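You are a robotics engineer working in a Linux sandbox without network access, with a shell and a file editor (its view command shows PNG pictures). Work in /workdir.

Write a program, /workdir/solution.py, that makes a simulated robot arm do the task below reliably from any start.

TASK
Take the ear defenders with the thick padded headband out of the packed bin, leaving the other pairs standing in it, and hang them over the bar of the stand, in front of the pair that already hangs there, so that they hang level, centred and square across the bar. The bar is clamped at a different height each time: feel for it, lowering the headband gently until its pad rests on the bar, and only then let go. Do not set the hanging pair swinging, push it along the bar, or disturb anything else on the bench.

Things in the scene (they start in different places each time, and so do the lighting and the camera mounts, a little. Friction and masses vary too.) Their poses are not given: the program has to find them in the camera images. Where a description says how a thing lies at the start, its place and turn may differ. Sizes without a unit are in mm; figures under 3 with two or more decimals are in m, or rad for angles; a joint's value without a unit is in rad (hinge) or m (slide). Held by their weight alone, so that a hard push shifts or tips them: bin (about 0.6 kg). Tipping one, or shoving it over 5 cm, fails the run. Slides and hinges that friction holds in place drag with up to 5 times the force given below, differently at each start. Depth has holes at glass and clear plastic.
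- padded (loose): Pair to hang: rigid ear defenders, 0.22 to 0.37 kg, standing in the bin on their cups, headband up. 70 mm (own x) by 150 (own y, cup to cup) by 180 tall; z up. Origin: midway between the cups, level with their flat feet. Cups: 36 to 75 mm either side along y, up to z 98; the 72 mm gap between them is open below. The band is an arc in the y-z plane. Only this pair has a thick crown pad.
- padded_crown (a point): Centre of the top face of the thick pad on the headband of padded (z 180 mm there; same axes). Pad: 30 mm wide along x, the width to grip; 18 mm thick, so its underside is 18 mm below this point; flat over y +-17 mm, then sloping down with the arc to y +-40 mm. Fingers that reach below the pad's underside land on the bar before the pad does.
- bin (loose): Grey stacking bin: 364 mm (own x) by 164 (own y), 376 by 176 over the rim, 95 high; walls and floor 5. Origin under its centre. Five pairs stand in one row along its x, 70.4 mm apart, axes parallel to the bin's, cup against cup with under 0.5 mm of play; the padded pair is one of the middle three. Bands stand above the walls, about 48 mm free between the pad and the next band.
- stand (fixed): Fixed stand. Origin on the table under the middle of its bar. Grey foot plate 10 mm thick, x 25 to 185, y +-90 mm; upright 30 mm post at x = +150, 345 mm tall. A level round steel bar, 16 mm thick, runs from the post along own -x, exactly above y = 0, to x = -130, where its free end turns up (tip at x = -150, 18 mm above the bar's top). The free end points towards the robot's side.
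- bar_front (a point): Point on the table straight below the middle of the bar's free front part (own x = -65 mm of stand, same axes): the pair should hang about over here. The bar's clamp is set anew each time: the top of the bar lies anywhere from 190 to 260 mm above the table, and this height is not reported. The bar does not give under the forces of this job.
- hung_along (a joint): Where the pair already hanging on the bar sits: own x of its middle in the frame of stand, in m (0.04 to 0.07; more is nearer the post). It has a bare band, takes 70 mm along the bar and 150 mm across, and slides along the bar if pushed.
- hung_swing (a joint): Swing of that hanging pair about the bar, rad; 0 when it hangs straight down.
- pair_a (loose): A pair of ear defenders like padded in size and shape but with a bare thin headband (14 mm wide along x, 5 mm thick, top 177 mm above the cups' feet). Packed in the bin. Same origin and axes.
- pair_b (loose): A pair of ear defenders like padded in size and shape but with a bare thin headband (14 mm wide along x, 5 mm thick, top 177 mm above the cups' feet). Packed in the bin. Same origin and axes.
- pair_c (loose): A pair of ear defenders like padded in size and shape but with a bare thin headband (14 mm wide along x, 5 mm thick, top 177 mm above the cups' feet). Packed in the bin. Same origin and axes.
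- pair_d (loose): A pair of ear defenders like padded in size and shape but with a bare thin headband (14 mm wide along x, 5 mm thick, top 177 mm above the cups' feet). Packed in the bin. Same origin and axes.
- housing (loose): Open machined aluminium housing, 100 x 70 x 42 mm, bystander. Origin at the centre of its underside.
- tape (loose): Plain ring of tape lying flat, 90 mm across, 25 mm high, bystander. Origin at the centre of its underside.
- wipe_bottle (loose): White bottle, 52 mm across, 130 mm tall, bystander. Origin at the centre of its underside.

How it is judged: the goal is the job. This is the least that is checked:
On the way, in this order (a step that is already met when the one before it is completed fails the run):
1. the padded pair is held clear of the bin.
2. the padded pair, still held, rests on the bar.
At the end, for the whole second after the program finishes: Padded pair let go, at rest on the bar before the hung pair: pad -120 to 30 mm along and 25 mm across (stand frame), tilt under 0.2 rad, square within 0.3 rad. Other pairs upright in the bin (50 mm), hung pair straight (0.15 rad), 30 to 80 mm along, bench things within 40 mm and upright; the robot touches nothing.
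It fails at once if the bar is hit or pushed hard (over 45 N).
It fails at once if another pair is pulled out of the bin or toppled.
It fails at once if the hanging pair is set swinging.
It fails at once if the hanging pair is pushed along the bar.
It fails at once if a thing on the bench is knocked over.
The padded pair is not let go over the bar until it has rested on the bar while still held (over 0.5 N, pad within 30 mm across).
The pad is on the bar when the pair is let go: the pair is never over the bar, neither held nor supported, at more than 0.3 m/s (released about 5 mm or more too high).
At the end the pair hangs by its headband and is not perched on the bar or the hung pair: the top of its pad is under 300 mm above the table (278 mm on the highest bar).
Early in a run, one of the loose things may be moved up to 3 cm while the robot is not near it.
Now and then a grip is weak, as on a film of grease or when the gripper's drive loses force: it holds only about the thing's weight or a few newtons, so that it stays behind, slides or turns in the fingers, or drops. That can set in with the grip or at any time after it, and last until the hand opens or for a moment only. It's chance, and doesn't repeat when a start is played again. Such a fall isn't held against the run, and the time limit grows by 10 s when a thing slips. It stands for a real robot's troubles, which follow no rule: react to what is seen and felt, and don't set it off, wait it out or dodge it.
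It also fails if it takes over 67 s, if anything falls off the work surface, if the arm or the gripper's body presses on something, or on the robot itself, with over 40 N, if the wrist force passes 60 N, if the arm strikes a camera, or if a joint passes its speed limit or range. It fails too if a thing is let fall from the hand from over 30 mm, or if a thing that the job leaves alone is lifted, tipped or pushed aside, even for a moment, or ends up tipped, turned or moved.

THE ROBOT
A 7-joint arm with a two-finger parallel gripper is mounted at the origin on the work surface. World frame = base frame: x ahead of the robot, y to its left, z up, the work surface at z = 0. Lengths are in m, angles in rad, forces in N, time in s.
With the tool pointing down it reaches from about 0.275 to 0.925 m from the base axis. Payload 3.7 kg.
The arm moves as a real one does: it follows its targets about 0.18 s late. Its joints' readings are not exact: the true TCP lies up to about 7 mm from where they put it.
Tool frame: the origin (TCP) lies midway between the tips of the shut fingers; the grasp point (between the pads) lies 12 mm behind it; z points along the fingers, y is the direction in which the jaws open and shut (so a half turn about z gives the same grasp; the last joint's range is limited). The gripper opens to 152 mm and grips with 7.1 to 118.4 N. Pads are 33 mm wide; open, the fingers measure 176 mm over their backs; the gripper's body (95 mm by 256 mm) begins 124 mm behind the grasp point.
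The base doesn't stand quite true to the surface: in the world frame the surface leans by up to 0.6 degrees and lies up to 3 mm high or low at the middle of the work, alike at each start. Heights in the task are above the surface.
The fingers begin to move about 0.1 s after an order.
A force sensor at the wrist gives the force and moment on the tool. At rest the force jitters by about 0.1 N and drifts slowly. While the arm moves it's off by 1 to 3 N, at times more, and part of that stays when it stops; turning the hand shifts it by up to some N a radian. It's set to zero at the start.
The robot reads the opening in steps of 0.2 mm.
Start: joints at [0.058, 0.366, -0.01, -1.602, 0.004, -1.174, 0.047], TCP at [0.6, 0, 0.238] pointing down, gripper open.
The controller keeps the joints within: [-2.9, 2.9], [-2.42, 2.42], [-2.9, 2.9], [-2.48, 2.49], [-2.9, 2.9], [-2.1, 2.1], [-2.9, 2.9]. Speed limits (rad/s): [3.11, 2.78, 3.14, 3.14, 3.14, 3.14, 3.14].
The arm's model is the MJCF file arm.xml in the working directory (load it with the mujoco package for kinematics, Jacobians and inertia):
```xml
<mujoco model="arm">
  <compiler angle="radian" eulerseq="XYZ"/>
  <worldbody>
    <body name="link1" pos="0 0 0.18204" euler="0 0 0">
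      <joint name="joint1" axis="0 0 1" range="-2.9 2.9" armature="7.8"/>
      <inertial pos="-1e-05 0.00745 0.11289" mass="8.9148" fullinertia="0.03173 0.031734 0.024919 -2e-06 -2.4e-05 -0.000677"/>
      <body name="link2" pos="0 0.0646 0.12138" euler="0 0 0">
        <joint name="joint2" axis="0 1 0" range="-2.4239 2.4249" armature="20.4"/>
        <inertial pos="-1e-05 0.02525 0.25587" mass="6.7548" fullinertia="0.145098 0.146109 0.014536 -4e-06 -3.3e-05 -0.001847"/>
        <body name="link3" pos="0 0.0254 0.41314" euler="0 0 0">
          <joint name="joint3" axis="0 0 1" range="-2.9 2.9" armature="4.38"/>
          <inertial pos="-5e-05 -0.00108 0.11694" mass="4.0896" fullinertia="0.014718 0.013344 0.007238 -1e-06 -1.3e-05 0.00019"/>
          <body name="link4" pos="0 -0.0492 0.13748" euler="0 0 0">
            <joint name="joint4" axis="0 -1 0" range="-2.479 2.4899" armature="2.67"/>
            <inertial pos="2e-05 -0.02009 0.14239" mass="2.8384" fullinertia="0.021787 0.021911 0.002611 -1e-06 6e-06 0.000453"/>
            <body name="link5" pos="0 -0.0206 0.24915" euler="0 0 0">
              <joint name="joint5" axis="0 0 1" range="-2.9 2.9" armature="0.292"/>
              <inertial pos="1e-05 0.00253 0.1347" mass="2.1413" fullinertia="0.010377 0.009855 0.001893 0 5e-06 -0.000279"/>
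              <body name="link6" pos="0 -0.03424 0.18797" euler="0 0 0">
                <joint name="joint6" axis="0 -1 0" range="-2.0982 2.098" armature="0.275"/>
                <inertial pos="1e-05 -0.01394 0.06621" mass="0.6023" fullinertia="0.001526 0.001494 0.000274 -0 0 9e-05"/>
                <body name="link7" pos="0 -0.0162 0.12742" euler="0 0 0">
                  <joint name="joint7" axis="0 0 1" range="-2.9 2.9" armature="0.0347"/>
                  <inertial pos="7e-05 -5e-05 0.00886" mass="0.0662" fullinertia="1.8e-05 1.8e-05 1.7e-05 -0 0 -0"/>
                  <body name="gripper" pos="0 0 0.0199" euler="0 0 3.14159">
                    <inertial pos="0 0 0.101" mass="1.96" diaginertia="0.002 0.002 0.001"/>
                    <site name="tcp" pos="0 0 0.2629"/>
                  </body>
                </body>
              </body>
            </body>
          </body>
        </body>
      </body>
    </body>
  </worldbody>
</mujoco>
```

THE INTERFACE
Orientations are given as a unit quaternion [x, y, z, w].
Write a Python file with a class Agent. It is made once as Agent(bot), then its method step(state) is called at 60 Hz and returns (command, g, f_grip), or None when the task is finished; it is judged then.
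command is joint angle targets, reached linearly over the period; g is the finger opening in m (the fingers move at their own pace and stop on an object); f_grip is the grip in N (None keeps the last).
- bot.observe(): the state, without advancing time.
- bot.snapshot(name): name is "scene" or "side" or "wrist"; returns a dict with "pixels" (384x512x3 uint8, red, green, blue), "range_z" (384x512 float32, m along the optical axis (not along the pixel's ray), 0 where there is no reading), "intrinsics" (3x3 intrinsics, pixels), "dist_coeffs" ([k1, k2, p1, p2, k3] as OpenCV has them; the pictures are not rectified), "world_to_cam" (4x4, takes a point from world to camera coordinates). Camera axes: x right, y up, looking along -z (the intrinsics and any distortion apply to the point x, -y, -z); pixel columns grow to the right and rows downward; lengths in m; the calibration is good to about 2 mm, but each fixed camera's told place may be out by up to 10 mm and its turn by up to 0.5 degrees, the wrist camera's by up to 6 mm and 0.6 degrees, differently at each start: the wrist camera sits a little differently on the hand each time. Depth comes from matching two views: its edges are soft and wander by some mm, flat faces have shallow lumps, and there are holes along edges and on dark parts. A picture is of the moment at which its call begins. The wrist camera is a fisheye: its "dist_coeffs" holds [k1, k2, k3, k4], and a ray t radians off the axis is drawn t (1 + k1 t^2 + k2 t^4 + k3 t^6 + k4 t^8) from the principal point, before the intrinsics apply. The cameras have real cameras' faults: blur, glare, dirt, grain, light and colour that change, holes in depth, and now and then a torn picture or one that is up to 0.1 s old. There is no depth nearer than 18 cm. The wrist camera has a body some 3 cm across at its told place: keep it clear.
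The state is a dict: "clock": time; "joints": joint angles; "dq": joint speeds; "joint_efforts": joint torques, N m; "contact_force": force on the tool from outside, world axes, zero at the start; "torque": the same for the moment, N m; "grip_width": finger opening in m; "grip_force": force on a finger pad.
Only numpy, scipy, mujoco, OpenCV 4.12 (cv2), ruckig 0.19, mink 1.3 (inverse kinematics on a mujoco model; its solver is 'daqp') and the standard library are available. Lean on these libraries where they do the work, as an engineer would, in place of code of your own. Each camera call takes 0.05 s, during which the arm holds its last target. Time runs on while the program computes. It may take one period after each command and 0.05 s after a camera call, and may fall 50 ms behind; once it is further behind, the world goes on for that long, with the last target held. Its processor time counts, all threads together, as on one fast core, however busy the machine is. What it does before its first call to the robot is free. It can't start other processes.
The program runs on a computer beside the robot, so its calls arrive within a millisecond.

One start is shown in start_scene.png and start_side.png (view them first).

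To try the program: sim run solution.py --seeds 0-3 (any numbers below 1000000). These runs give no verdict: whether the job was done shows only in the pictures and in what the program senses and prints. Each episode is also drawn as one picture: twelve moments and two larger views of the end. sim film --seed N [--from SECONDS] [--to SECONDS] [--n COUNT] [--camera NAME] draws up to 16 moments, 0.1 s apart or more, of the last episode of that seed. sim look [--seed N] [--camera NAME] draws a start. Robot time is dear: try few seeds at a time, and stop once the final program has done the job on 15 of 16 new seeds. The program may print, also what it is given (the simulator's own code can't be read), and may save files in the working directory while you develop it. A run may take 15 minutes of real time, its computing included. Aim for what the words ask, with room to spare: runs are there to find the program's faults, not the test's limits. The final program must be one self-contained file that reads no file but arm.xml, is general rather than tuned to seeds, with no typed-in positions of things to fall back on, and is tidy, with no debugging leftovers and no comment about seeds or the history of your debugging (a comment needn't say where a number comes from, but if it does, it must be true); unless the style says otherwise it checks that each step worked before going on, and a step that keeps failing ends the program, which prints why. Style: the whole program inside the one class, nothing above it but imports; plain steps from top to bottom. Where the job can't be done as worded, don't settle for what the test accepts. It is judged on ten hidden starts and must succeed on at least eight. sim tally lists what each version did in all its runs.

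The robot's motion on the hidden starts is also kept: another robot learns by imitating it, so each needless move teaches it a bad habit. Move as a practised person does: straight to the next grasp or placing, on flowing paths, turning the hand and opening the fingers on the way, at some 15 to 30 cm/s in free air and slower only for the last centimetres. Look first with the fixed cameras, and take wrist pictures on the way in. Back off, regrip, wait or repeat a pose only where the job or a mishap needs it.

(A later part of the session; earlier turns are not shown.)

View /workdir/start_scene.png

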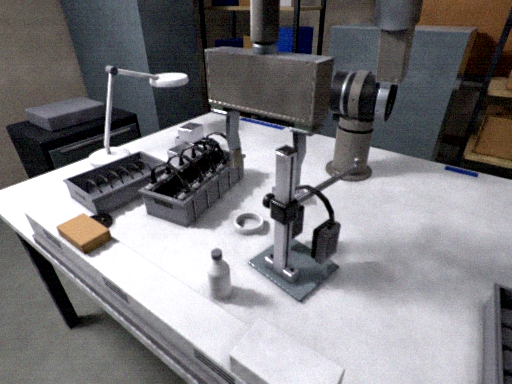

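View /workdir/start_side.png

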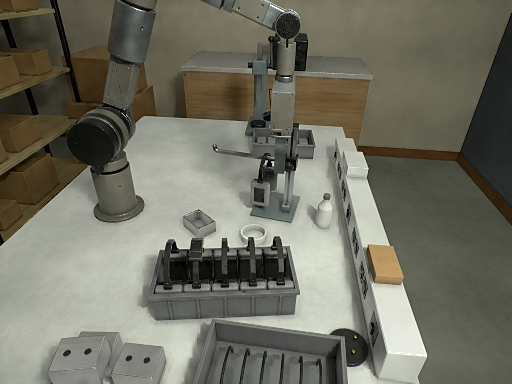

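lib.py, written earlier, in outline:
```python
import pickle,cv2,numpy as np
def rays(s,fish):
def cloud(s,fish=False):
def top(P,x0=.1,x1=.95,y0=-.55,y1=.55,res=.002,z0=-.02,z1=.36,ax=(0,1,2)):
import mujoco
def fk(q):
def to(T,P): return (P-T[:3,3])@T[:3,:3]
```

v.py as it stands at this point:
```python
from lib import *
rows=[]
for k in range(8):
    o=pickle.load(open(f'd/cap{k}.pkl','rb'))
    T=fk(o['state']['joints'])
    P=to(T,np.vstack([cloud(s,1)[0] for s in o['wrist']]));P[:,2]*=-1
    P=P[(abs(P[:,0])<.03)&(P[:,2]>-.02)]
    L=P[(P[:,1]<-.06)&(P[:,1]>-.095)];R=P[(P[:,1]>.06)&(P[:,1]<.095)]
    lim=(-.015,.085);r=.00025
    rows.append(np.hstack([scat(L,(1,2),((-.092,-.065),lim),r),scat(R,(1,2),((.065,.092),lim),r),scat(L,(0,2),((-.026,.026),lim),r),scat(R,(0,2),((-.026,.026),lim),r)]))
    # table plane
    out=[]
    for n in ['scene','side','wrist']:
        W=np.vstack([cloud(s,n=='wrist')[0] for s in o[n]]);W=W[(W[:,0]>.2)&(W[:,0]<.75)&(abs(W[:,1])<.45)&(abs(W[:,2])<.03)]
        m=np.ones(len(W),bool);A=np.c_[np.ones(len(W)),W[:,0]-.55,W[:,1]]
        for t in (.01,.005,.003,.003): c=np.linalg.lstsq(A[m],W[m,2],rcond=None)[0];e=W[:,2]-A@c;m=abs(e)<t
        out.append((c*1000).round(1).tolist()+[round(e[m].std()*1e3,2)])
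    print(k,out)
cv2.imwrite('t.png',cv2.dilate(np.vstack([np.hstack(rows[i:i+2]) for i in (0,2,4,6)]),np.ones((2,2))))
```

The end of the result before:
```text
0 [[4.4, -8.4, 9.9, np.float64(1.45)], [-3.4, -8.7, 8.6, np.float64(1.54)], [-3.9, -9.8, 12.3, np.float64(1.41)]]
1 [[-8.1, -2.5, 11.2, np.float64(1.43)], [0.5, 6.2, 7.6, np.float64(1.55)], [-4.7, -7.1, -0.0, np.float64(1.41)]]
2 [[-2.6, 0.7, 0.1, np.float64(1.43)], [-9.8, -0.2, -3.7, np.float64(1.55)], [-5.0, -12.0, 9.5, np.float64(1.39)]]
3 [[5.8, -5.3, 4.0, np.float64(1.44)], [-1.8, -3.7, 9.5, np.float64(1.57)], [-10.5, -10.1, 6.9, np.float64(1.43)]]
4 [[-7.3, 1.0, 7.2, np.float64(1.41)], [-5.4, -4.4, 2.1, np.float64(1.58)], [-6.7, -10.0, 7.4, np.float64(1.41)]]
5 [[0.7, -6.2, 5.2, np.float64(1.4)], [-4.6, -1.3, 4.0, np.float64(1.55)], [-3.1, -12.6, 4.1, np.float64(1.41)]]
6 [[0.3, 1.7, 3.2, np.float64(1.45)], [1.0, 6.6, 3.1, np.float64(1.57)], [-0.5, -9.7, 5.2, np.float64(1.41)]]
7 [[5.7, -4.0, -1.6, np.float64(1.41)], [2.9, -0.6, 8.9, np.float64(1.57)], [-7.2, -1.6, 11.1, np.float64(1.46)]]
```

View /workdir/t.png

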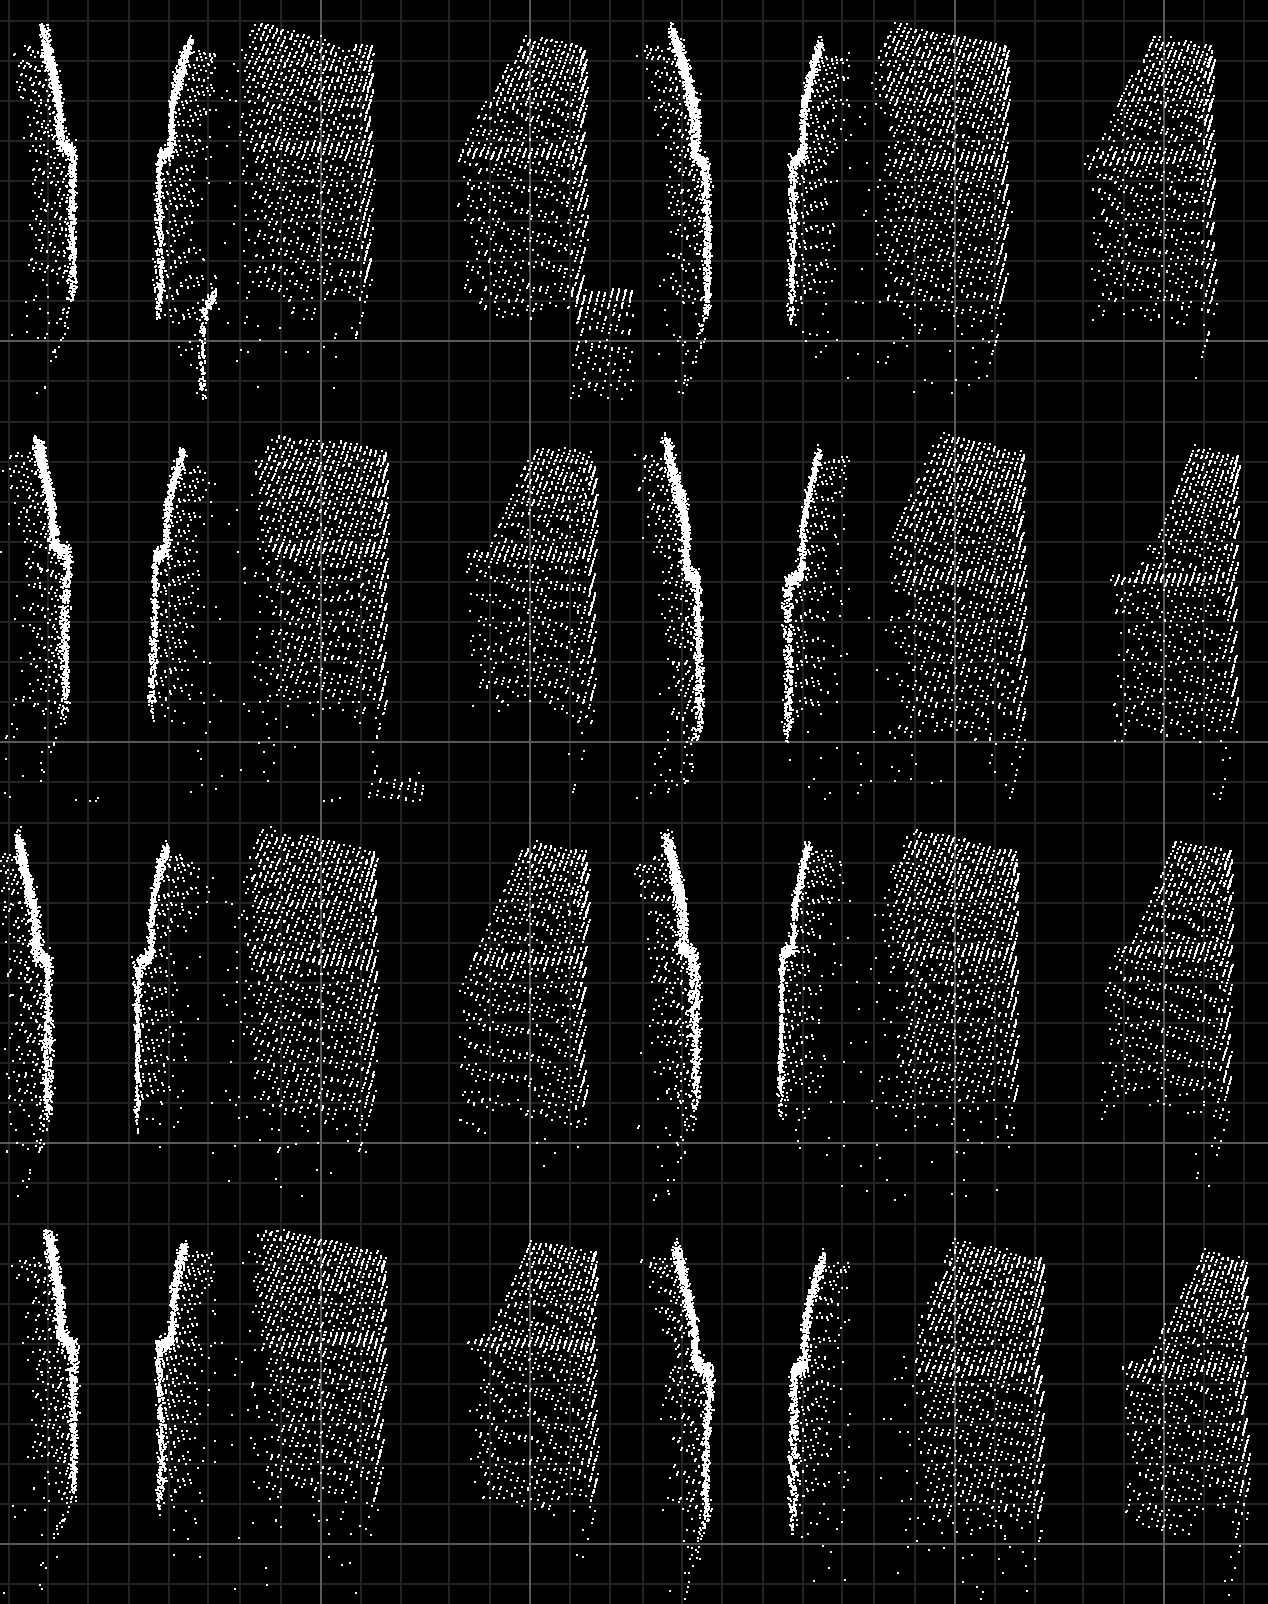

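```bash
cd /workdir; cat > coarse.py <<'E'
from lib import *
import time
def level(W):
    S=W[(np.hypot(W[:,0]-.5,W[:,1])<.4)&(abs(W[:,2])<.03)][::7]
    A=np.c_[S[:,:2],np.ones(len(S))];m=np.ones(len(S),bool)
    for t in (.01,.005,.003,.003): c=np.linalg.lstsq(A[m],S[m,2],rcond=None)[0];m=abs(S[:,2]-A@c)<t
    W=W.copy();W[:,2]-=W[:,:2]@c[:2]+c[2];return W
def rot(a): return np.array([[np.cos(a),-np.sin(a),0],[np.sin(a),np.cos(a),0],[0,0,1]])
def match(P,layers,centre,reach,yaws,cell=.005,half=.22):
    n=int((reach+half)/cell);k=int(half/cell)
    ij=np.round((P[:,:2]-centre[:2])/cell).astype(int)+n
    ok=((ij>=0)&(ij<=2*n)).all(1);maps=[]
    for lo,hi,_ in layers:
        m=np.zeros((2*n+1,2*n+1),np.float32);s=ij[ok&(P[:,2]>lo)&(P[:,2]<hi)];m[s[:,0],s[:,1]]=1;maps.append(m)
    gx,gy=np.mgrid[-k:k+1,-k:k+1]*cell;best=(-1e9,)
    for a in yaws:
        x,y=np.cos(a)*gx+np.sin(a)*gy,np.cos(a)*gy-np.sin(a)*gx
        sc=sum(cv2.matchTemplate(m,f(x,y).astype(np.float32),cv2.TM_CCORR) for m,(_,_,f) in zip(maps,layers))
        i,j=np.unravel_index(sc.argmax(),sc.shape)
        if sc[i,j]>best[0]: best=(sc[i,j],np.array([centre[0]+(i+k-n)*cell,centre[1]+(j+k-n)*cell,0,a]))
    return best
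def bands(x,y):
    d=abs((x+.0352)%.0704-.0352);on=(d<.011)&(abs(x)<.176)&(abs(y)<.05)
    return np.where(on,2.,-1.*((abs(x)<.215)&(abs(y)<.11)))
def rim(x,y):
    d=np.maximum(abs(x)-.188,abs(y)-.088)
    return np.where(d<.003,np.where(d>-.015,1,.3),-1.*(d<.03))
BIN=[(.15,.19,bands),(.075,.105,rim)]
def bar(x,y): return np.where((abs(y)<.012)&(x>-.15)&(x<.165),1,-.3*((abs(y)<.04)&(x<0)&(x>-.2)))
def post(x,y): return 2.*((abs(x-.15)<.022)&(abs(y)<.022))
def cups(x,y): return post(x,y)+.5*((abs(x-.055)<.045)&(abs(abs(y)-.055)<.025))
STAND=[(.18,.265,bar),(.29,.35,post),(.085,.12,cups)]
if __name__=='__main__':
  ims=[]
  for k in range(8):
    o=pickle.load(open(f'd/cap{k}.pkl','rb'));t=time.time()
    C=[level(cloud(o[n][0])[0]) for n in('scene','side')];P=np.vstack(C)
    t=time.time()
    s,b=match(P,BIN,np.array([.55,0]),.45,np.radians(np.arange(-90,90,5)))
    L=(P-b[:3])@rot(b[3]);Q=P[(abs(L[:,0])>.21)|(abs(L[:,1])>.11)]
    s2,st=match(Q,STAND,np.array([.55,0]),.45,np.radians(np.arange(-90,90,5)))
    print(k,s,b.round(3),s2,st.round(3),time.time()-t)
    im=top(P)
    def px(p,f): w=rot(f[3])@np.array([*p,0])+f[:3];return int((w[0]-.1)/.002),int((.55-w[1])/.002)
    cv2.polylines(im,[np.array([px(p,b) for p in[(-.188,-.088),(.188,-.088),(.188,.088),(-.188,.088)]])],1,(255,255,255))
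    cv2.line(im,px((-.15,0),st),px((.15,0),st),(255,255,255));ims.append(im)
  cv2.imwrite('t.png',np.vstack([np.hstack(ims[:4]),np.hstack(ims[4:])]))
E
python coarse.py
```

View /workdir/t.png

```text
0 1203.4998 [ 0.465  0.295  0.    -0.175] 416.59998 [ 0.46  -0.12   0.     0.087] 0.4401664733886719
1 1269.6 [ 0.495  0.325  0.    -0.175] 447.9 [ 0.515 -0.11   0.    -0.175] 0.3426551818847656
2 1358.2999 [ 0.455 -0.31   0.     0.   ] 376.8 [ 0.465  0.14   0.    -0.175] 0.3482787609100342
3 1255.2 [ 0.555  0.195  0.    -0.175] 450.69995 [ 0.525 -0.275  0.    -0.087] 0.3447902202606201
4 1391.4998 [ 0.49  -0.305  0.     0.175] 372.19998 [ 0.51   0.19   0.    -0.087] 0.33886241912841797
5 1302.6 [ 0.505 -0.24   0.    -0.087] 337.5 [0.54  0.215 0.    0.175] 0.3470926284790039
6 1220.5 [0.505 0.285 0.    0.   ] 425.3 [ 0.525 -0.15   0.    -0.087] 0.3323948383331299
7 1290.6 [ 0.525 -0.225  0.    -0.087] 392.89996 [ 0.58   0.26   0.    -0.175] 0.4056711196899414
```

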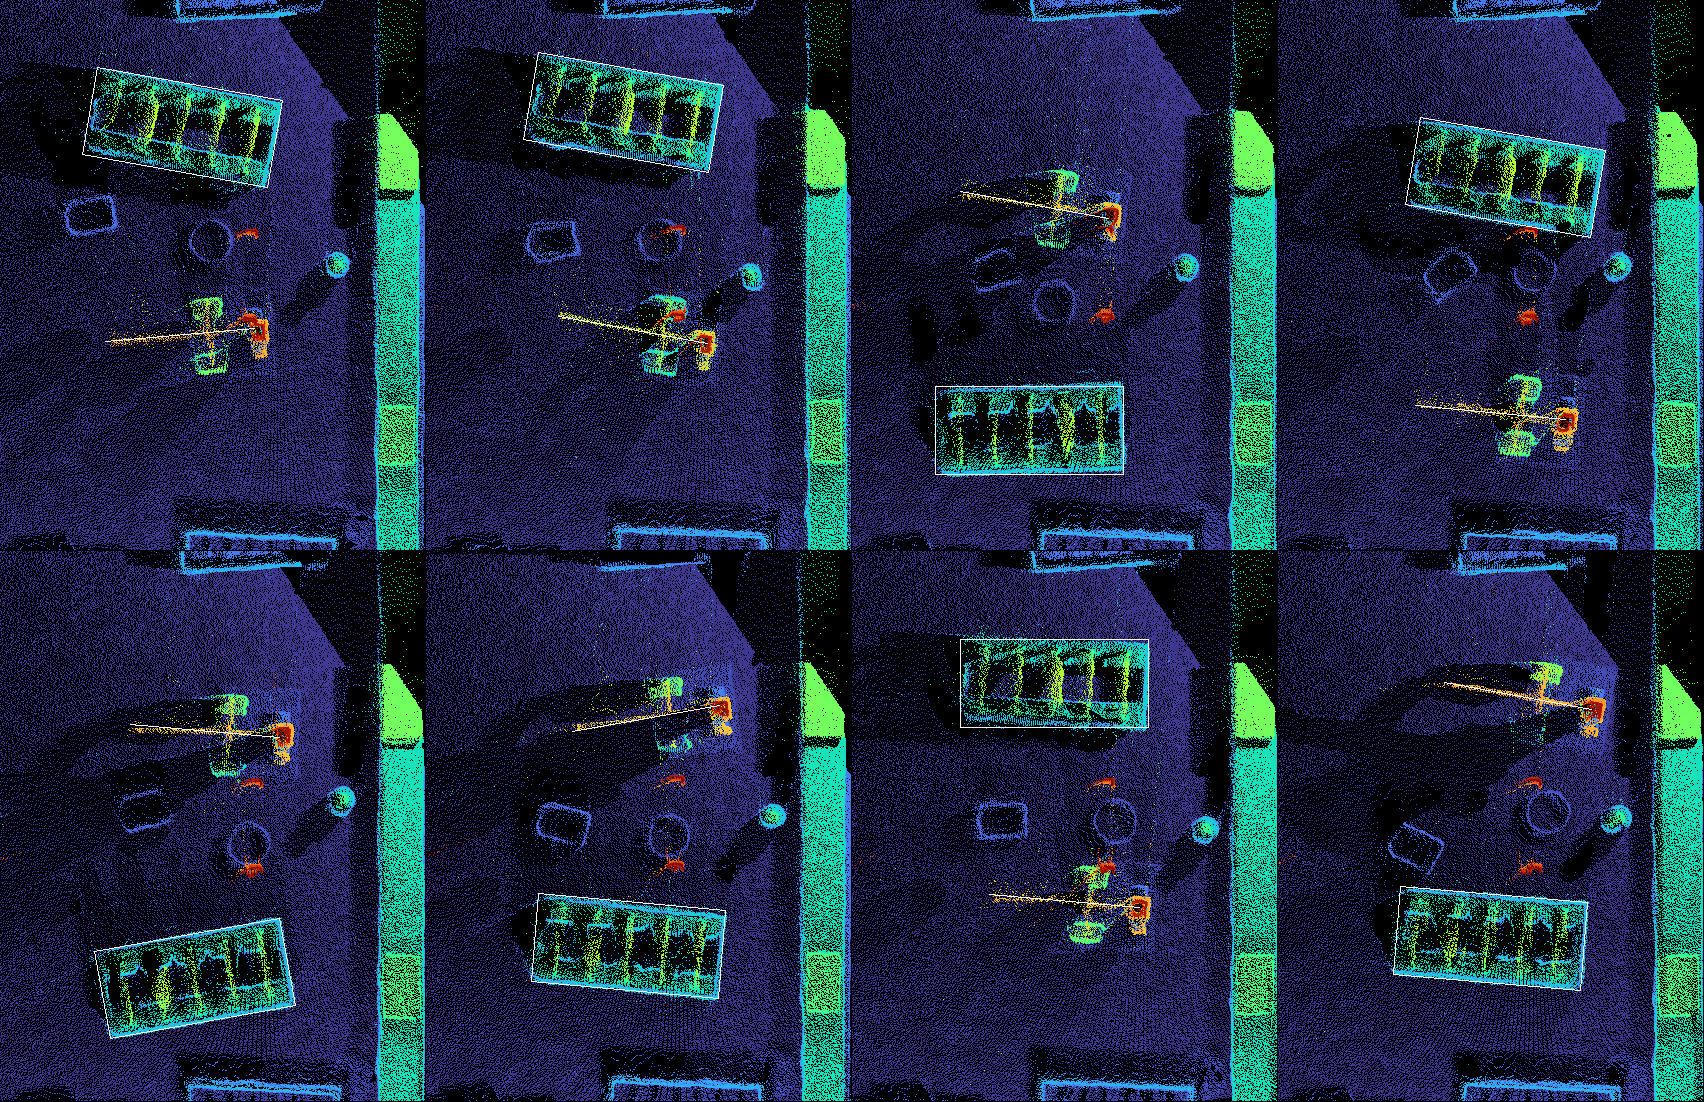

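```bash
cd /workdir; cat > survey.py <<'E'
import sys;sys.path.insert(0,'/workdir')
import numpy as np,pickle,os,mink,mujoco
from coarse import *
class Agent:
    def __init__(s,bot):
        s.bot=bot;s.cfg=mink.Configuration(mujoco.MjModel.from_xml_path('arm.xml'))
        s.task=mink.FrameTask('tcp','site',1.,1.);s.post=mink.PostureTask(s.cfg.model,1e-2)
        s.st=bot.observe();s.cfg.update(s.st['joints']);s.post.set_target(s.st['joints'])
        s.p=np.r_[fk(s.st['joints'])[:3,3],0];s.g=.152;s.log=[];s.pics=[];s.gen=s.run()
    def step(s,st):
        s.st=st
        try: next(s.gen)
        except StopIteration:
            k=0
            while os.path.exists(f'd/sur{k}.pkl'): k+=1
            pickle.dump((s.log,s.pics,s.b,s.s),open(f'd/sur{k}.pkl','wb'));return None
        R=rot(s.p[3])@np.diag([1,-1,-1.])
        s.task.set_target(mink.SE3.from_rotation_and_translation(mink.SO3.from_matrix(R),s.p[:3]))
        for i in range(2): s.cfg.integrate_inplace(mink.solve_ik(s.cfg,[s.task,s.post],1/60,'daqp',1e-6),1/60)
        s.log.append((st,s.p.copy(),s.cfg.q.copy()))
        return s.cfg.q.copy(),s.g,30
    def go(s,p,T,w=.4):
        a=s.p.copy();n=int(T*60)
        for i in range(1,n+1):
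            u=i/n;s.p=a+(np.array(p)-a)*u**3*(10-15*u+6*u*u);yield
        for i in range(int(w*60)): yield
    def pic(s,tag): s.pics.append((tag,s.bot.observe(),s.bot.snapshot('wrist')))
    def run(s):
        P=np.vstack([level(cloud(s.bot.snapshot(n))[0]) for n in('scene','side')]);s.pic('start');s.pic('start')
        _,b=match(P,BIN,np.array([.55,0]),.45,np.radians(np.arange(-90,90,5)))
        L=(P-b[:3])@rot(b[3]);Q=P[(abs(L[:,0])>.21)|(abs(L[:,1])>.11)]
        _,st=match(Q,STAND,np.array([.55,0]),.45,np.radians(np.arange(-90,90,5)));s.b,s.s=b,st
        turn=np.sign(st[1]-b[1])*np.pi/2;s.g=.075
        yield from s.go([.6,0,.38,0],1,0)
        yield from s.go([*b[:2],.32,b[3]+turn],2);s.pic('bin')
        for z in (.27,.23,.2): yield from s.go([*b[:2],z,b[3]+turn],.6);s.pic('bin')
        f=st[:3]+rot(st[3])@[-.065,0,0];s.g=.03
        yield from s.go([*b[:2],.44,b[3]+turn],1.2,0)
        yield from s.go([*f[:2],.44,st[3]+turn],2);s.pic('stand')
        for z in (.37,.3): yield from s.go([*f[:2],z,st[3]+turn],.6);s.pic('stand')
        s.g=0
        yield from s.go([.6,0,.44,turn],1.5,0) if False else s.go([.38,f[1]-np.sign(turn)*-.17,.3,turn],1.5,0)
        yield from s.go([*s.p[:2],.08,turn],1.5);s.pic('table');s.pic('table')
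        yield from s.go([*s.p[:2],.015,turn],1);s.pic('table')
        F=[]
        for i in range(400):
            s.p[2]-=.005/60;yield
            F.append(s.st['contact_force'][2])
            if i>30 and F[-1]-np.mean(F[20:30])>6: break
        print('touch',fk(s.st['joints'])[:3,3],s.p)
        for i in range(30): yield
        yield from s.go([*s.p[:2],.03,turn],.5)
E
sim run survey.py --seeds 0,5; ls pics
```

```text
seed 0: ran (25.12 s, 0.57 s of it while the program computed)
  peaks (forces smoothed over 0.04 s; joint_speed as a share of its limit): {'wrist_N': 21.28, 'joint_speed': 0.68}
  printed:
    touch [ 0.38007032 -0.29575897 -0.00567658] [ 0.38       -0.29566512 -0.00675    -1.57079633]
seed 5: ran (24.92 s, 0.65 s of it while the program computed)
  peaks (forces smoothed over 0.04 s; joint_speed as a share of its limit): {'wrist_N': 15.82, 'joint_speed': 0.55}
  printed:
    touch [ 0.38010657  0.44136599 -0.00429022] [ 0.38        0.44128713 -0.00533333  1.57079633]
seed 0 drawn, picture: /workdir/pics/film_10_0.png
seed 5 drawn, picture: /workdir/pics/film_10_5.png
2 run
film_10_0.png
film_10_5.png
```

View /workdir/pics/film_10_0.png

```bash
cd /workdir; cat > v.py <<'E'
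from coarse import *
def dep(d,lo,hi):
    c=cv2.applyColorMap(np.clip((d-lo)/(hi-lo)*255,0,255).astype(np.uint8),cv2.COLORMAP_TURBO); c[d==0]=0; return c
log,pics,b,s=pickle.load(open('d/sur0.pkl','rb'))
r=[np.hstack([p['pixels'][80:260,110:400,::-1],dep(p['range_z'],.18,.6)[80:260,110:400]]) for t,st,p in pics[2:10]]
cv2.imwrite('u.png',cv2.resize(np.vstack([np.hstack(r[i:i+2]) for i in (0,2,4,6)]),None,fx=1.6,fy=1.6,interpolation=0))
rows=[]
for k in (0,1):
  log,pics,b,s=pickle.load(open(f'd/sur{k}.pkl','rb'))
  for tag,f in(('bin',b),('stand',s)):
    P=np.vstack([cloud(p,1)[0] for t,st,p in pics if t==tag][:3]);L=(P-f[:3])@rot(f[3]);L=L[(abs(L[:,0])<.21)&(abs(L[:,1])<.1)]
    if tag=='bin':L=L[L[:,2]<.19]
    lz=(-.02,.28)
    rows.append(np.hstack([scat(L[L[:,2]>.12],(0,1),((-.21,.21),(-.15,.15)),.0007),scat(L,(0,2),((-.21,.21),lz),.0007),scat(L[L[:,0]<(.16 if tag=='bin' else 0)],(1,2),((-.1,.1),lz),.0007)]))
  for t,st,p in pics:
    if t in('table','start'):
      W=cloud(p,1)[0];c=fk(st['joints'])[:3,3];W=W[(np.hypot(*(W[:,:2]-c[:2]).T)<.1)&(abs(W[:,2])<.014)];print(k,t,c.round(4),np.median(W[:,2]))
  for st,p,q in log[-130:-30:4]+log[:1100:40]: print(round(st['clock'],2),p.round(4),((fk(st['joints'])[:3,3]-p[:3])*1e3).round(2),st['contact_force'].round(2),st['torque'].round(3),st['grip_width']) if k==0 else 0
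cv2.imwrite('t.png',np.vstack(rows))
E
python v.py
```

View /workdir/u.png

View /workdir/t.png

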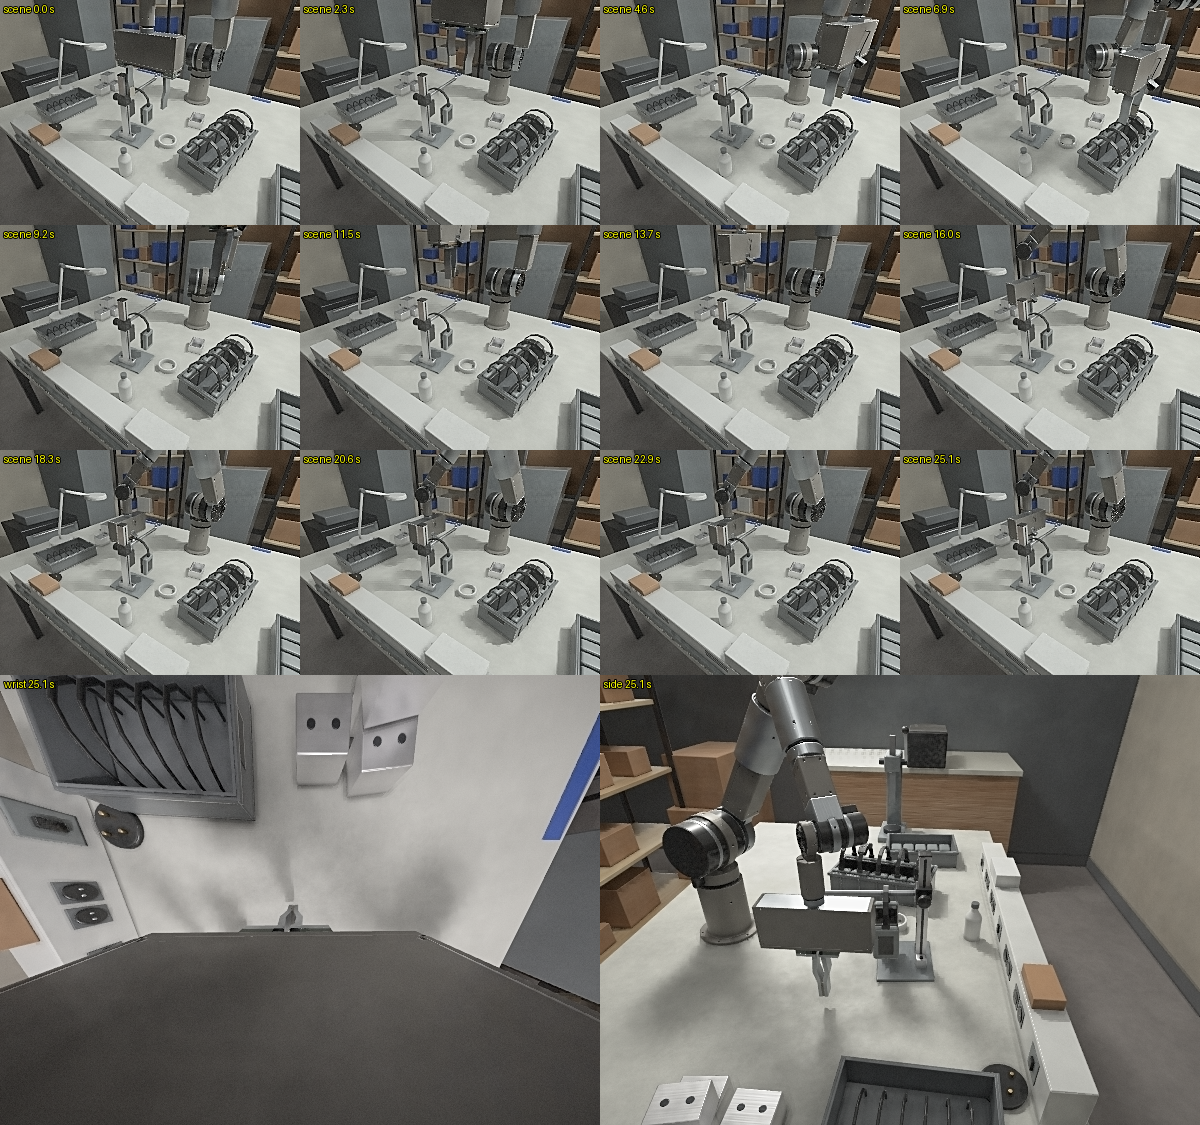

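```text
0 start [5.995e-01 1.000e-04 2.378e-01] -0.007205538514196336
0 start [5.995e-01 1.000e-04 2.378e-01] -0.00718369325578655
0 table [0.3803 0.4418 0.0808] -0.005432182728294488
0 table [0.3802 0.4417 0.0807] -0.00542665797759917
0 table [0.3803 0.4415 0.0156] -0.0053516579103287665
21.05 [ 0.38    0.4413 -0.0016  1.5708] [0.1  0.07 1.1 ] [-0.12 -0.69  0.64] [-0.052  0.011  0.03 ] 0.00046
21.12 [ 0.38    0.4413 -0.0019  1.5708] [0.11 0.07 1.11] [ 0.14 -0.48  0.34] [-0.049  0.016  0.029] 0.00046
21.18 [ 0.38    0.4413 -0.0022  1.5708] [0.11 0.08 1.11] [ 0.26 -0.83  0.67] [-0.058  0.01   0.027] 0.00046
21.25 [ 0.38    0.4413 -0.0026  1.5708] [0.11 0.07 1.11] [ 0.42 -0.72  0.62] [-0.054  0.01   0.032] 0.00046
21.32 [ 0.38    0.4413 -0.0029  1.5708] [0.1  0.07 1.1 ] [ 0.74 -0.53  0.28] [-0.054  0.011  0.03 ] 0.00046
21.38 [ 0.38    0.4413 -0.0032  1.5708] [0.11 0.07 1.11] [ 0.58 -0.62  0.71] [-0.047  0.006  0.023] 0.00046
21.45 [ 0.38    0.4413 -0.0036  1.5708] [0.1  0.08 1.11] [ 0.47 -0.75  0.03] [-0.043  0.     0.026] 0.00046
21.52 [ 0.38    0.4413 -0.0039  1.5708] [0.11 0.07 1.11] [ 0.35 -0.73  0.3 ] [-0.04  -0.003  0.024] 0.00046
21.58 [ 0.38    0.4413 -0.0042  1.5708] [0.1  0.08 1.11] [ 0.1  -0.39  0.39] [-0.042  0.005  0.021] 0.00046
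21.65 [ 0.38    0.4413 -0.0046  1.5708] [0.1  0.06 1.1 ] [ 0.14 -0.64  0.21] [-0.044  0.003  0.023] 0.00046
21.72 [ 0.38    0.4413 -0.0049  1.5708] [0.09 0.07 1.1 ] [ 0.1  -0.61  0.28] [-0.041  0.005  0.028] 0.00046
21.78 [ 0.38    0.4413 -0.0052  1.5708] [0.11 0.06 1.11] [ 0.25 -0.41  0.41] [-0.037  0.007  0.02 ] 0.00046
21.85 [ 0.38    0.4413 -0.0053  1.5708] [0.11 0.07 1.01] [-1.85 -1.65 14.61] [-0.356  0.739  0.034] 0.00046
21.92 [ 0.38    0.4413 -0.0053  1.5708] [0.11 0.07 1.01] [-2.19 -2.16 15.43] [-0.425  0.778  0.028] 0.00046
21.98 [ 0.38    0.4413 -0.0053  1.5708] [0.11 0.07 1.01] [-2.27 -2.22 15.33] [-0.41   0.833  0.03 ] 0.00046
22.05 [ 0.38    0.4413 -0.0053  1.5708] [0.11 0.06 1.  ] [-2.23 -2.07 15.56] [-0.414  0.852  0.028] 0.00046
22.12 [ 0.38    0.4413 -0.0053  1.5708] [0.11 0.07 1.01] [-2.56 -2.18 15.61] [-0.417  0.87   0.029] 0.00046
22.18 [ 0.38    0.4413 -0.0053  1.5708] [0.12 0.07 1.01] [-2.45 -2.11 15.55] [-0.424  0.874  0.032] 0.00046
22.25 [ 0.38    0.4413 -0.0053  1.5708] [0.11 0.07 1.01] [-2.49 -2.19 15.52] [-0.416  0.886  0.027] 0.00046
22.32 [ 0.38    0.4413 -0.0053  1.5708] [0.12 0.07 1.  ] [-2.68 -2.05 15.6 ] [-0.421  0.884  0.032] 0.00046
22.38 [ 0.38    0.4413 -0.0041  1.5708] [ 0.11  0.07 -0.24] [-2.55 -2.1  15.47] [-0.421  0.883  0.028] 0.00046
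22.45 [3.8000e-01 4.4130e-01 4.0000e-04 1.5708e+00] [ 0.11  0.07 -4.76] [-2.54 -2.   15.47] [-0.42   0.883  0.032] 0.00046
22.52 [0.38   0.4413 0.008  1.5708] [  0.12   0.07 -12.3 ] [-2.51 -2.24 15.45] [-0.418  0.887  0.029] 0.00046
22.58 [0.38   0.4413 0.0167 1.5708] [  0.11   0.04 -21.  ] [-0.91  0.95 10.59] [0.462 0.413 0.007] 0.00046
22.65 [0.38   0.4413 0.0242 1.5708] [ -0.53  -2.24 -27.13] [ 2.73  0.16 -0.33] [ 0.033 -0.261  0.026] 0.00046
0.0 [5.995e-01 1.000e-04 2.378e-01 0.000e+00] [-0.    0.   -0.01] [0. 0. 0.] [-0.     0.001  0.002] 0.15249000000000001
1.12 [0.5999 0.     0.3536 0.    ] [ -1.24   2.32 -49.49] [-1.89 -0.28  1.52] [-0.015 -0.005  0.012] 0.07498
1.78 [ 0.597  -0.0091  0.3776  0.0601] [2.45 8.19 0.9 ] [-0.48 -0.29 -0.11] [ 0.032 -0.002 -0.003] 0.07498
2.45 [ 0.5613 -0.116   0.3491  0.7649] [14.91 39.85 14.6 ] [-0.4  -1.52  1.21] [ 0.038 -0.001 -0.003] 0.07498
3.12 [ 0.5273 -0.2181  0.3219  1.4377] [ 7.83 18.33 10.05] [-0.79 -2.04 -0.  ] [-0.082  0.04   0.019] 0.07498
3.78 [ 0.525  -0.225   0.32    1.4835] [0.42 0.62 3.5 ] [-0.06 -0.72 -0.24] [-0.022  0.03   0.026] 0.07498
4.5 [ 0.525  -0.225   0.27    1.4835] [-0.28  0.51  8.66] [-0.32  0.13 -1.22] [-0.014  0.003  0.007] 0.07498
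5.22 [ 0.525  -0.225   0.2521  1.4835] [ 0.69  0.61 15.79] [0.39 0.05 1.68] [0.078 0.003 0.005] 0.07498
5.88 [ 0.525  -0.225   0.23    1.4835] [0.26 0.25 0.14] [ 0.07 -0.65  0.15] [-0.032  0.005  0.021] 0.07498
6.6 [ 0.525  -0.225   0.2     1.4835] [-0.13  0.51  5.12] [ 0.02 -0.13 -1.16] [-0.027  0.003  0.015] 0.07498
7.32 [ 0.525  -0.225   0.2215  1.4835] [  0.16   0.32 -21.43] [ 1.43 -0.96  0.32] [-0.085 -0.17   0.021] 0.04692
7.98 [ 0.525  -0.225   0.4245  1.4835] [ -0.85  -4.52 -56.98] [ 0.28 -0.19  0.65] [-0.01  -0.025  0.02 ] 0.0299
8.65 [ 0.5244 -0.193   0.44    1.4779] [  1.79 -24.9    0.04] [ 0.65 -1.11 -0.64] [-0.145  0.025  0.018] 0.0299
9.32 [0.5198 0.0617 0.44   1.4331] [  1.34 -90.59   3.16] [1.06 0.39 1.36] [-0.101  0.015  0.03 ] 0.0299
9.98 [0.5161 0.2633 0.44   1.3977] [ -4.03 -32.19   3.52] [0.08 0.96 0.62] [0.107 0.009 0.027] 0.0299
10.65 [0.516  0.2713 0.44   1.3963] [-0.31 -0.42  0.08] [-0.11 -0.14 -0.2 ] [-0.015  0.007  0.011] 0.0299
11.37 [0.516  0.2713 0.37   1.3963] [-0.76  3.77  8.88] [-0.32  0.05 -1.88] [0.005 0.007 0.016] 0.0299
12.08 [0.516  0.2713 0.3243 1.3963] [ 0.5   0.6  34.38] [0.27 0.72 0.9 ] [-0.023  0.007  0.019] 0.0299
12.75 [0.516  0.2713 0.3    1.3963] [0.19 0.1  0.36] [-0.06 -0.42  0.13] [-0.032  0.034  0.012] 0.0299
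13.47 [0.4593 0.3422 0.3    1.4691] [ 28.53 -36.11  -3.78] [-0.01 -0.83  0.75] [-0.091 -0.068  0.018] 0.00046
14.13 [0.3812 0.4398 0.3    1.5693] [  9.82 -13.9    1.1 ] [-2.1   1.11  0.24] [0.055 0.106 0.014] 0.00046
14.8 [0.38   0.4413 0.2501 1.5708] [ 2.    2.12 35.06] [-0.23 -1.28  0.76] [-0.035  0.027  0.009] 0.00046
15.47 [0.38   0.4413 0.0947 1.5708] [-1.29  4.33 36.39] [-1.17  0.1  -1.14] [-0.034  0.026  0.002] 0.00046
16.13 [0.38   0.4413 0.08   1.5708] [0.26 0.66 1.03] [-0.08 -0.58  0.08] [-0.032  0.029  0.012] 0.00046
16.9 [0.38   0.4413 0.0338 1.5708] [ 0.28  0.2  21.91] [ 0.34 -0.71  0.04] [-0.025  0.018  0.012] 0.00046
17.57 [0.38   0.4413 0.015  1.5708] [0.25 0.25 0.67] [-0.22 -0.56 -0.19] [-0.033  0.007  0.025] 0.00046
18.28 [0.38   0.4413 0.0123 1.5708] [ 0.04 -0.02  0.92] [-0.34 -0.54 -0.16] [-0.035  0.028  0.017] 0.00046
18.95 [0.38   0.4413 0.0089 1.5708] [0.1  0.08 1.1 ] [-0.02 -0.33  0.05] [-0.045  0.023  0.016] 0.00046
1 start [5.995e-01 1.000e-04 2.378e-01] -0.0029438484078118943
1 start [5.995e-01 1.000e-04 2.378e-01] -0.0026799468645301305
1 table [ 0.3803 -0.2961  0.0808] -0.0039368347957803584
1 table [ 0.3803 -0.296   0.0807] -0.0038390954384742437
1 table [ 0.3803 -0.2959  0.0156] -0.003525421815829183
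```

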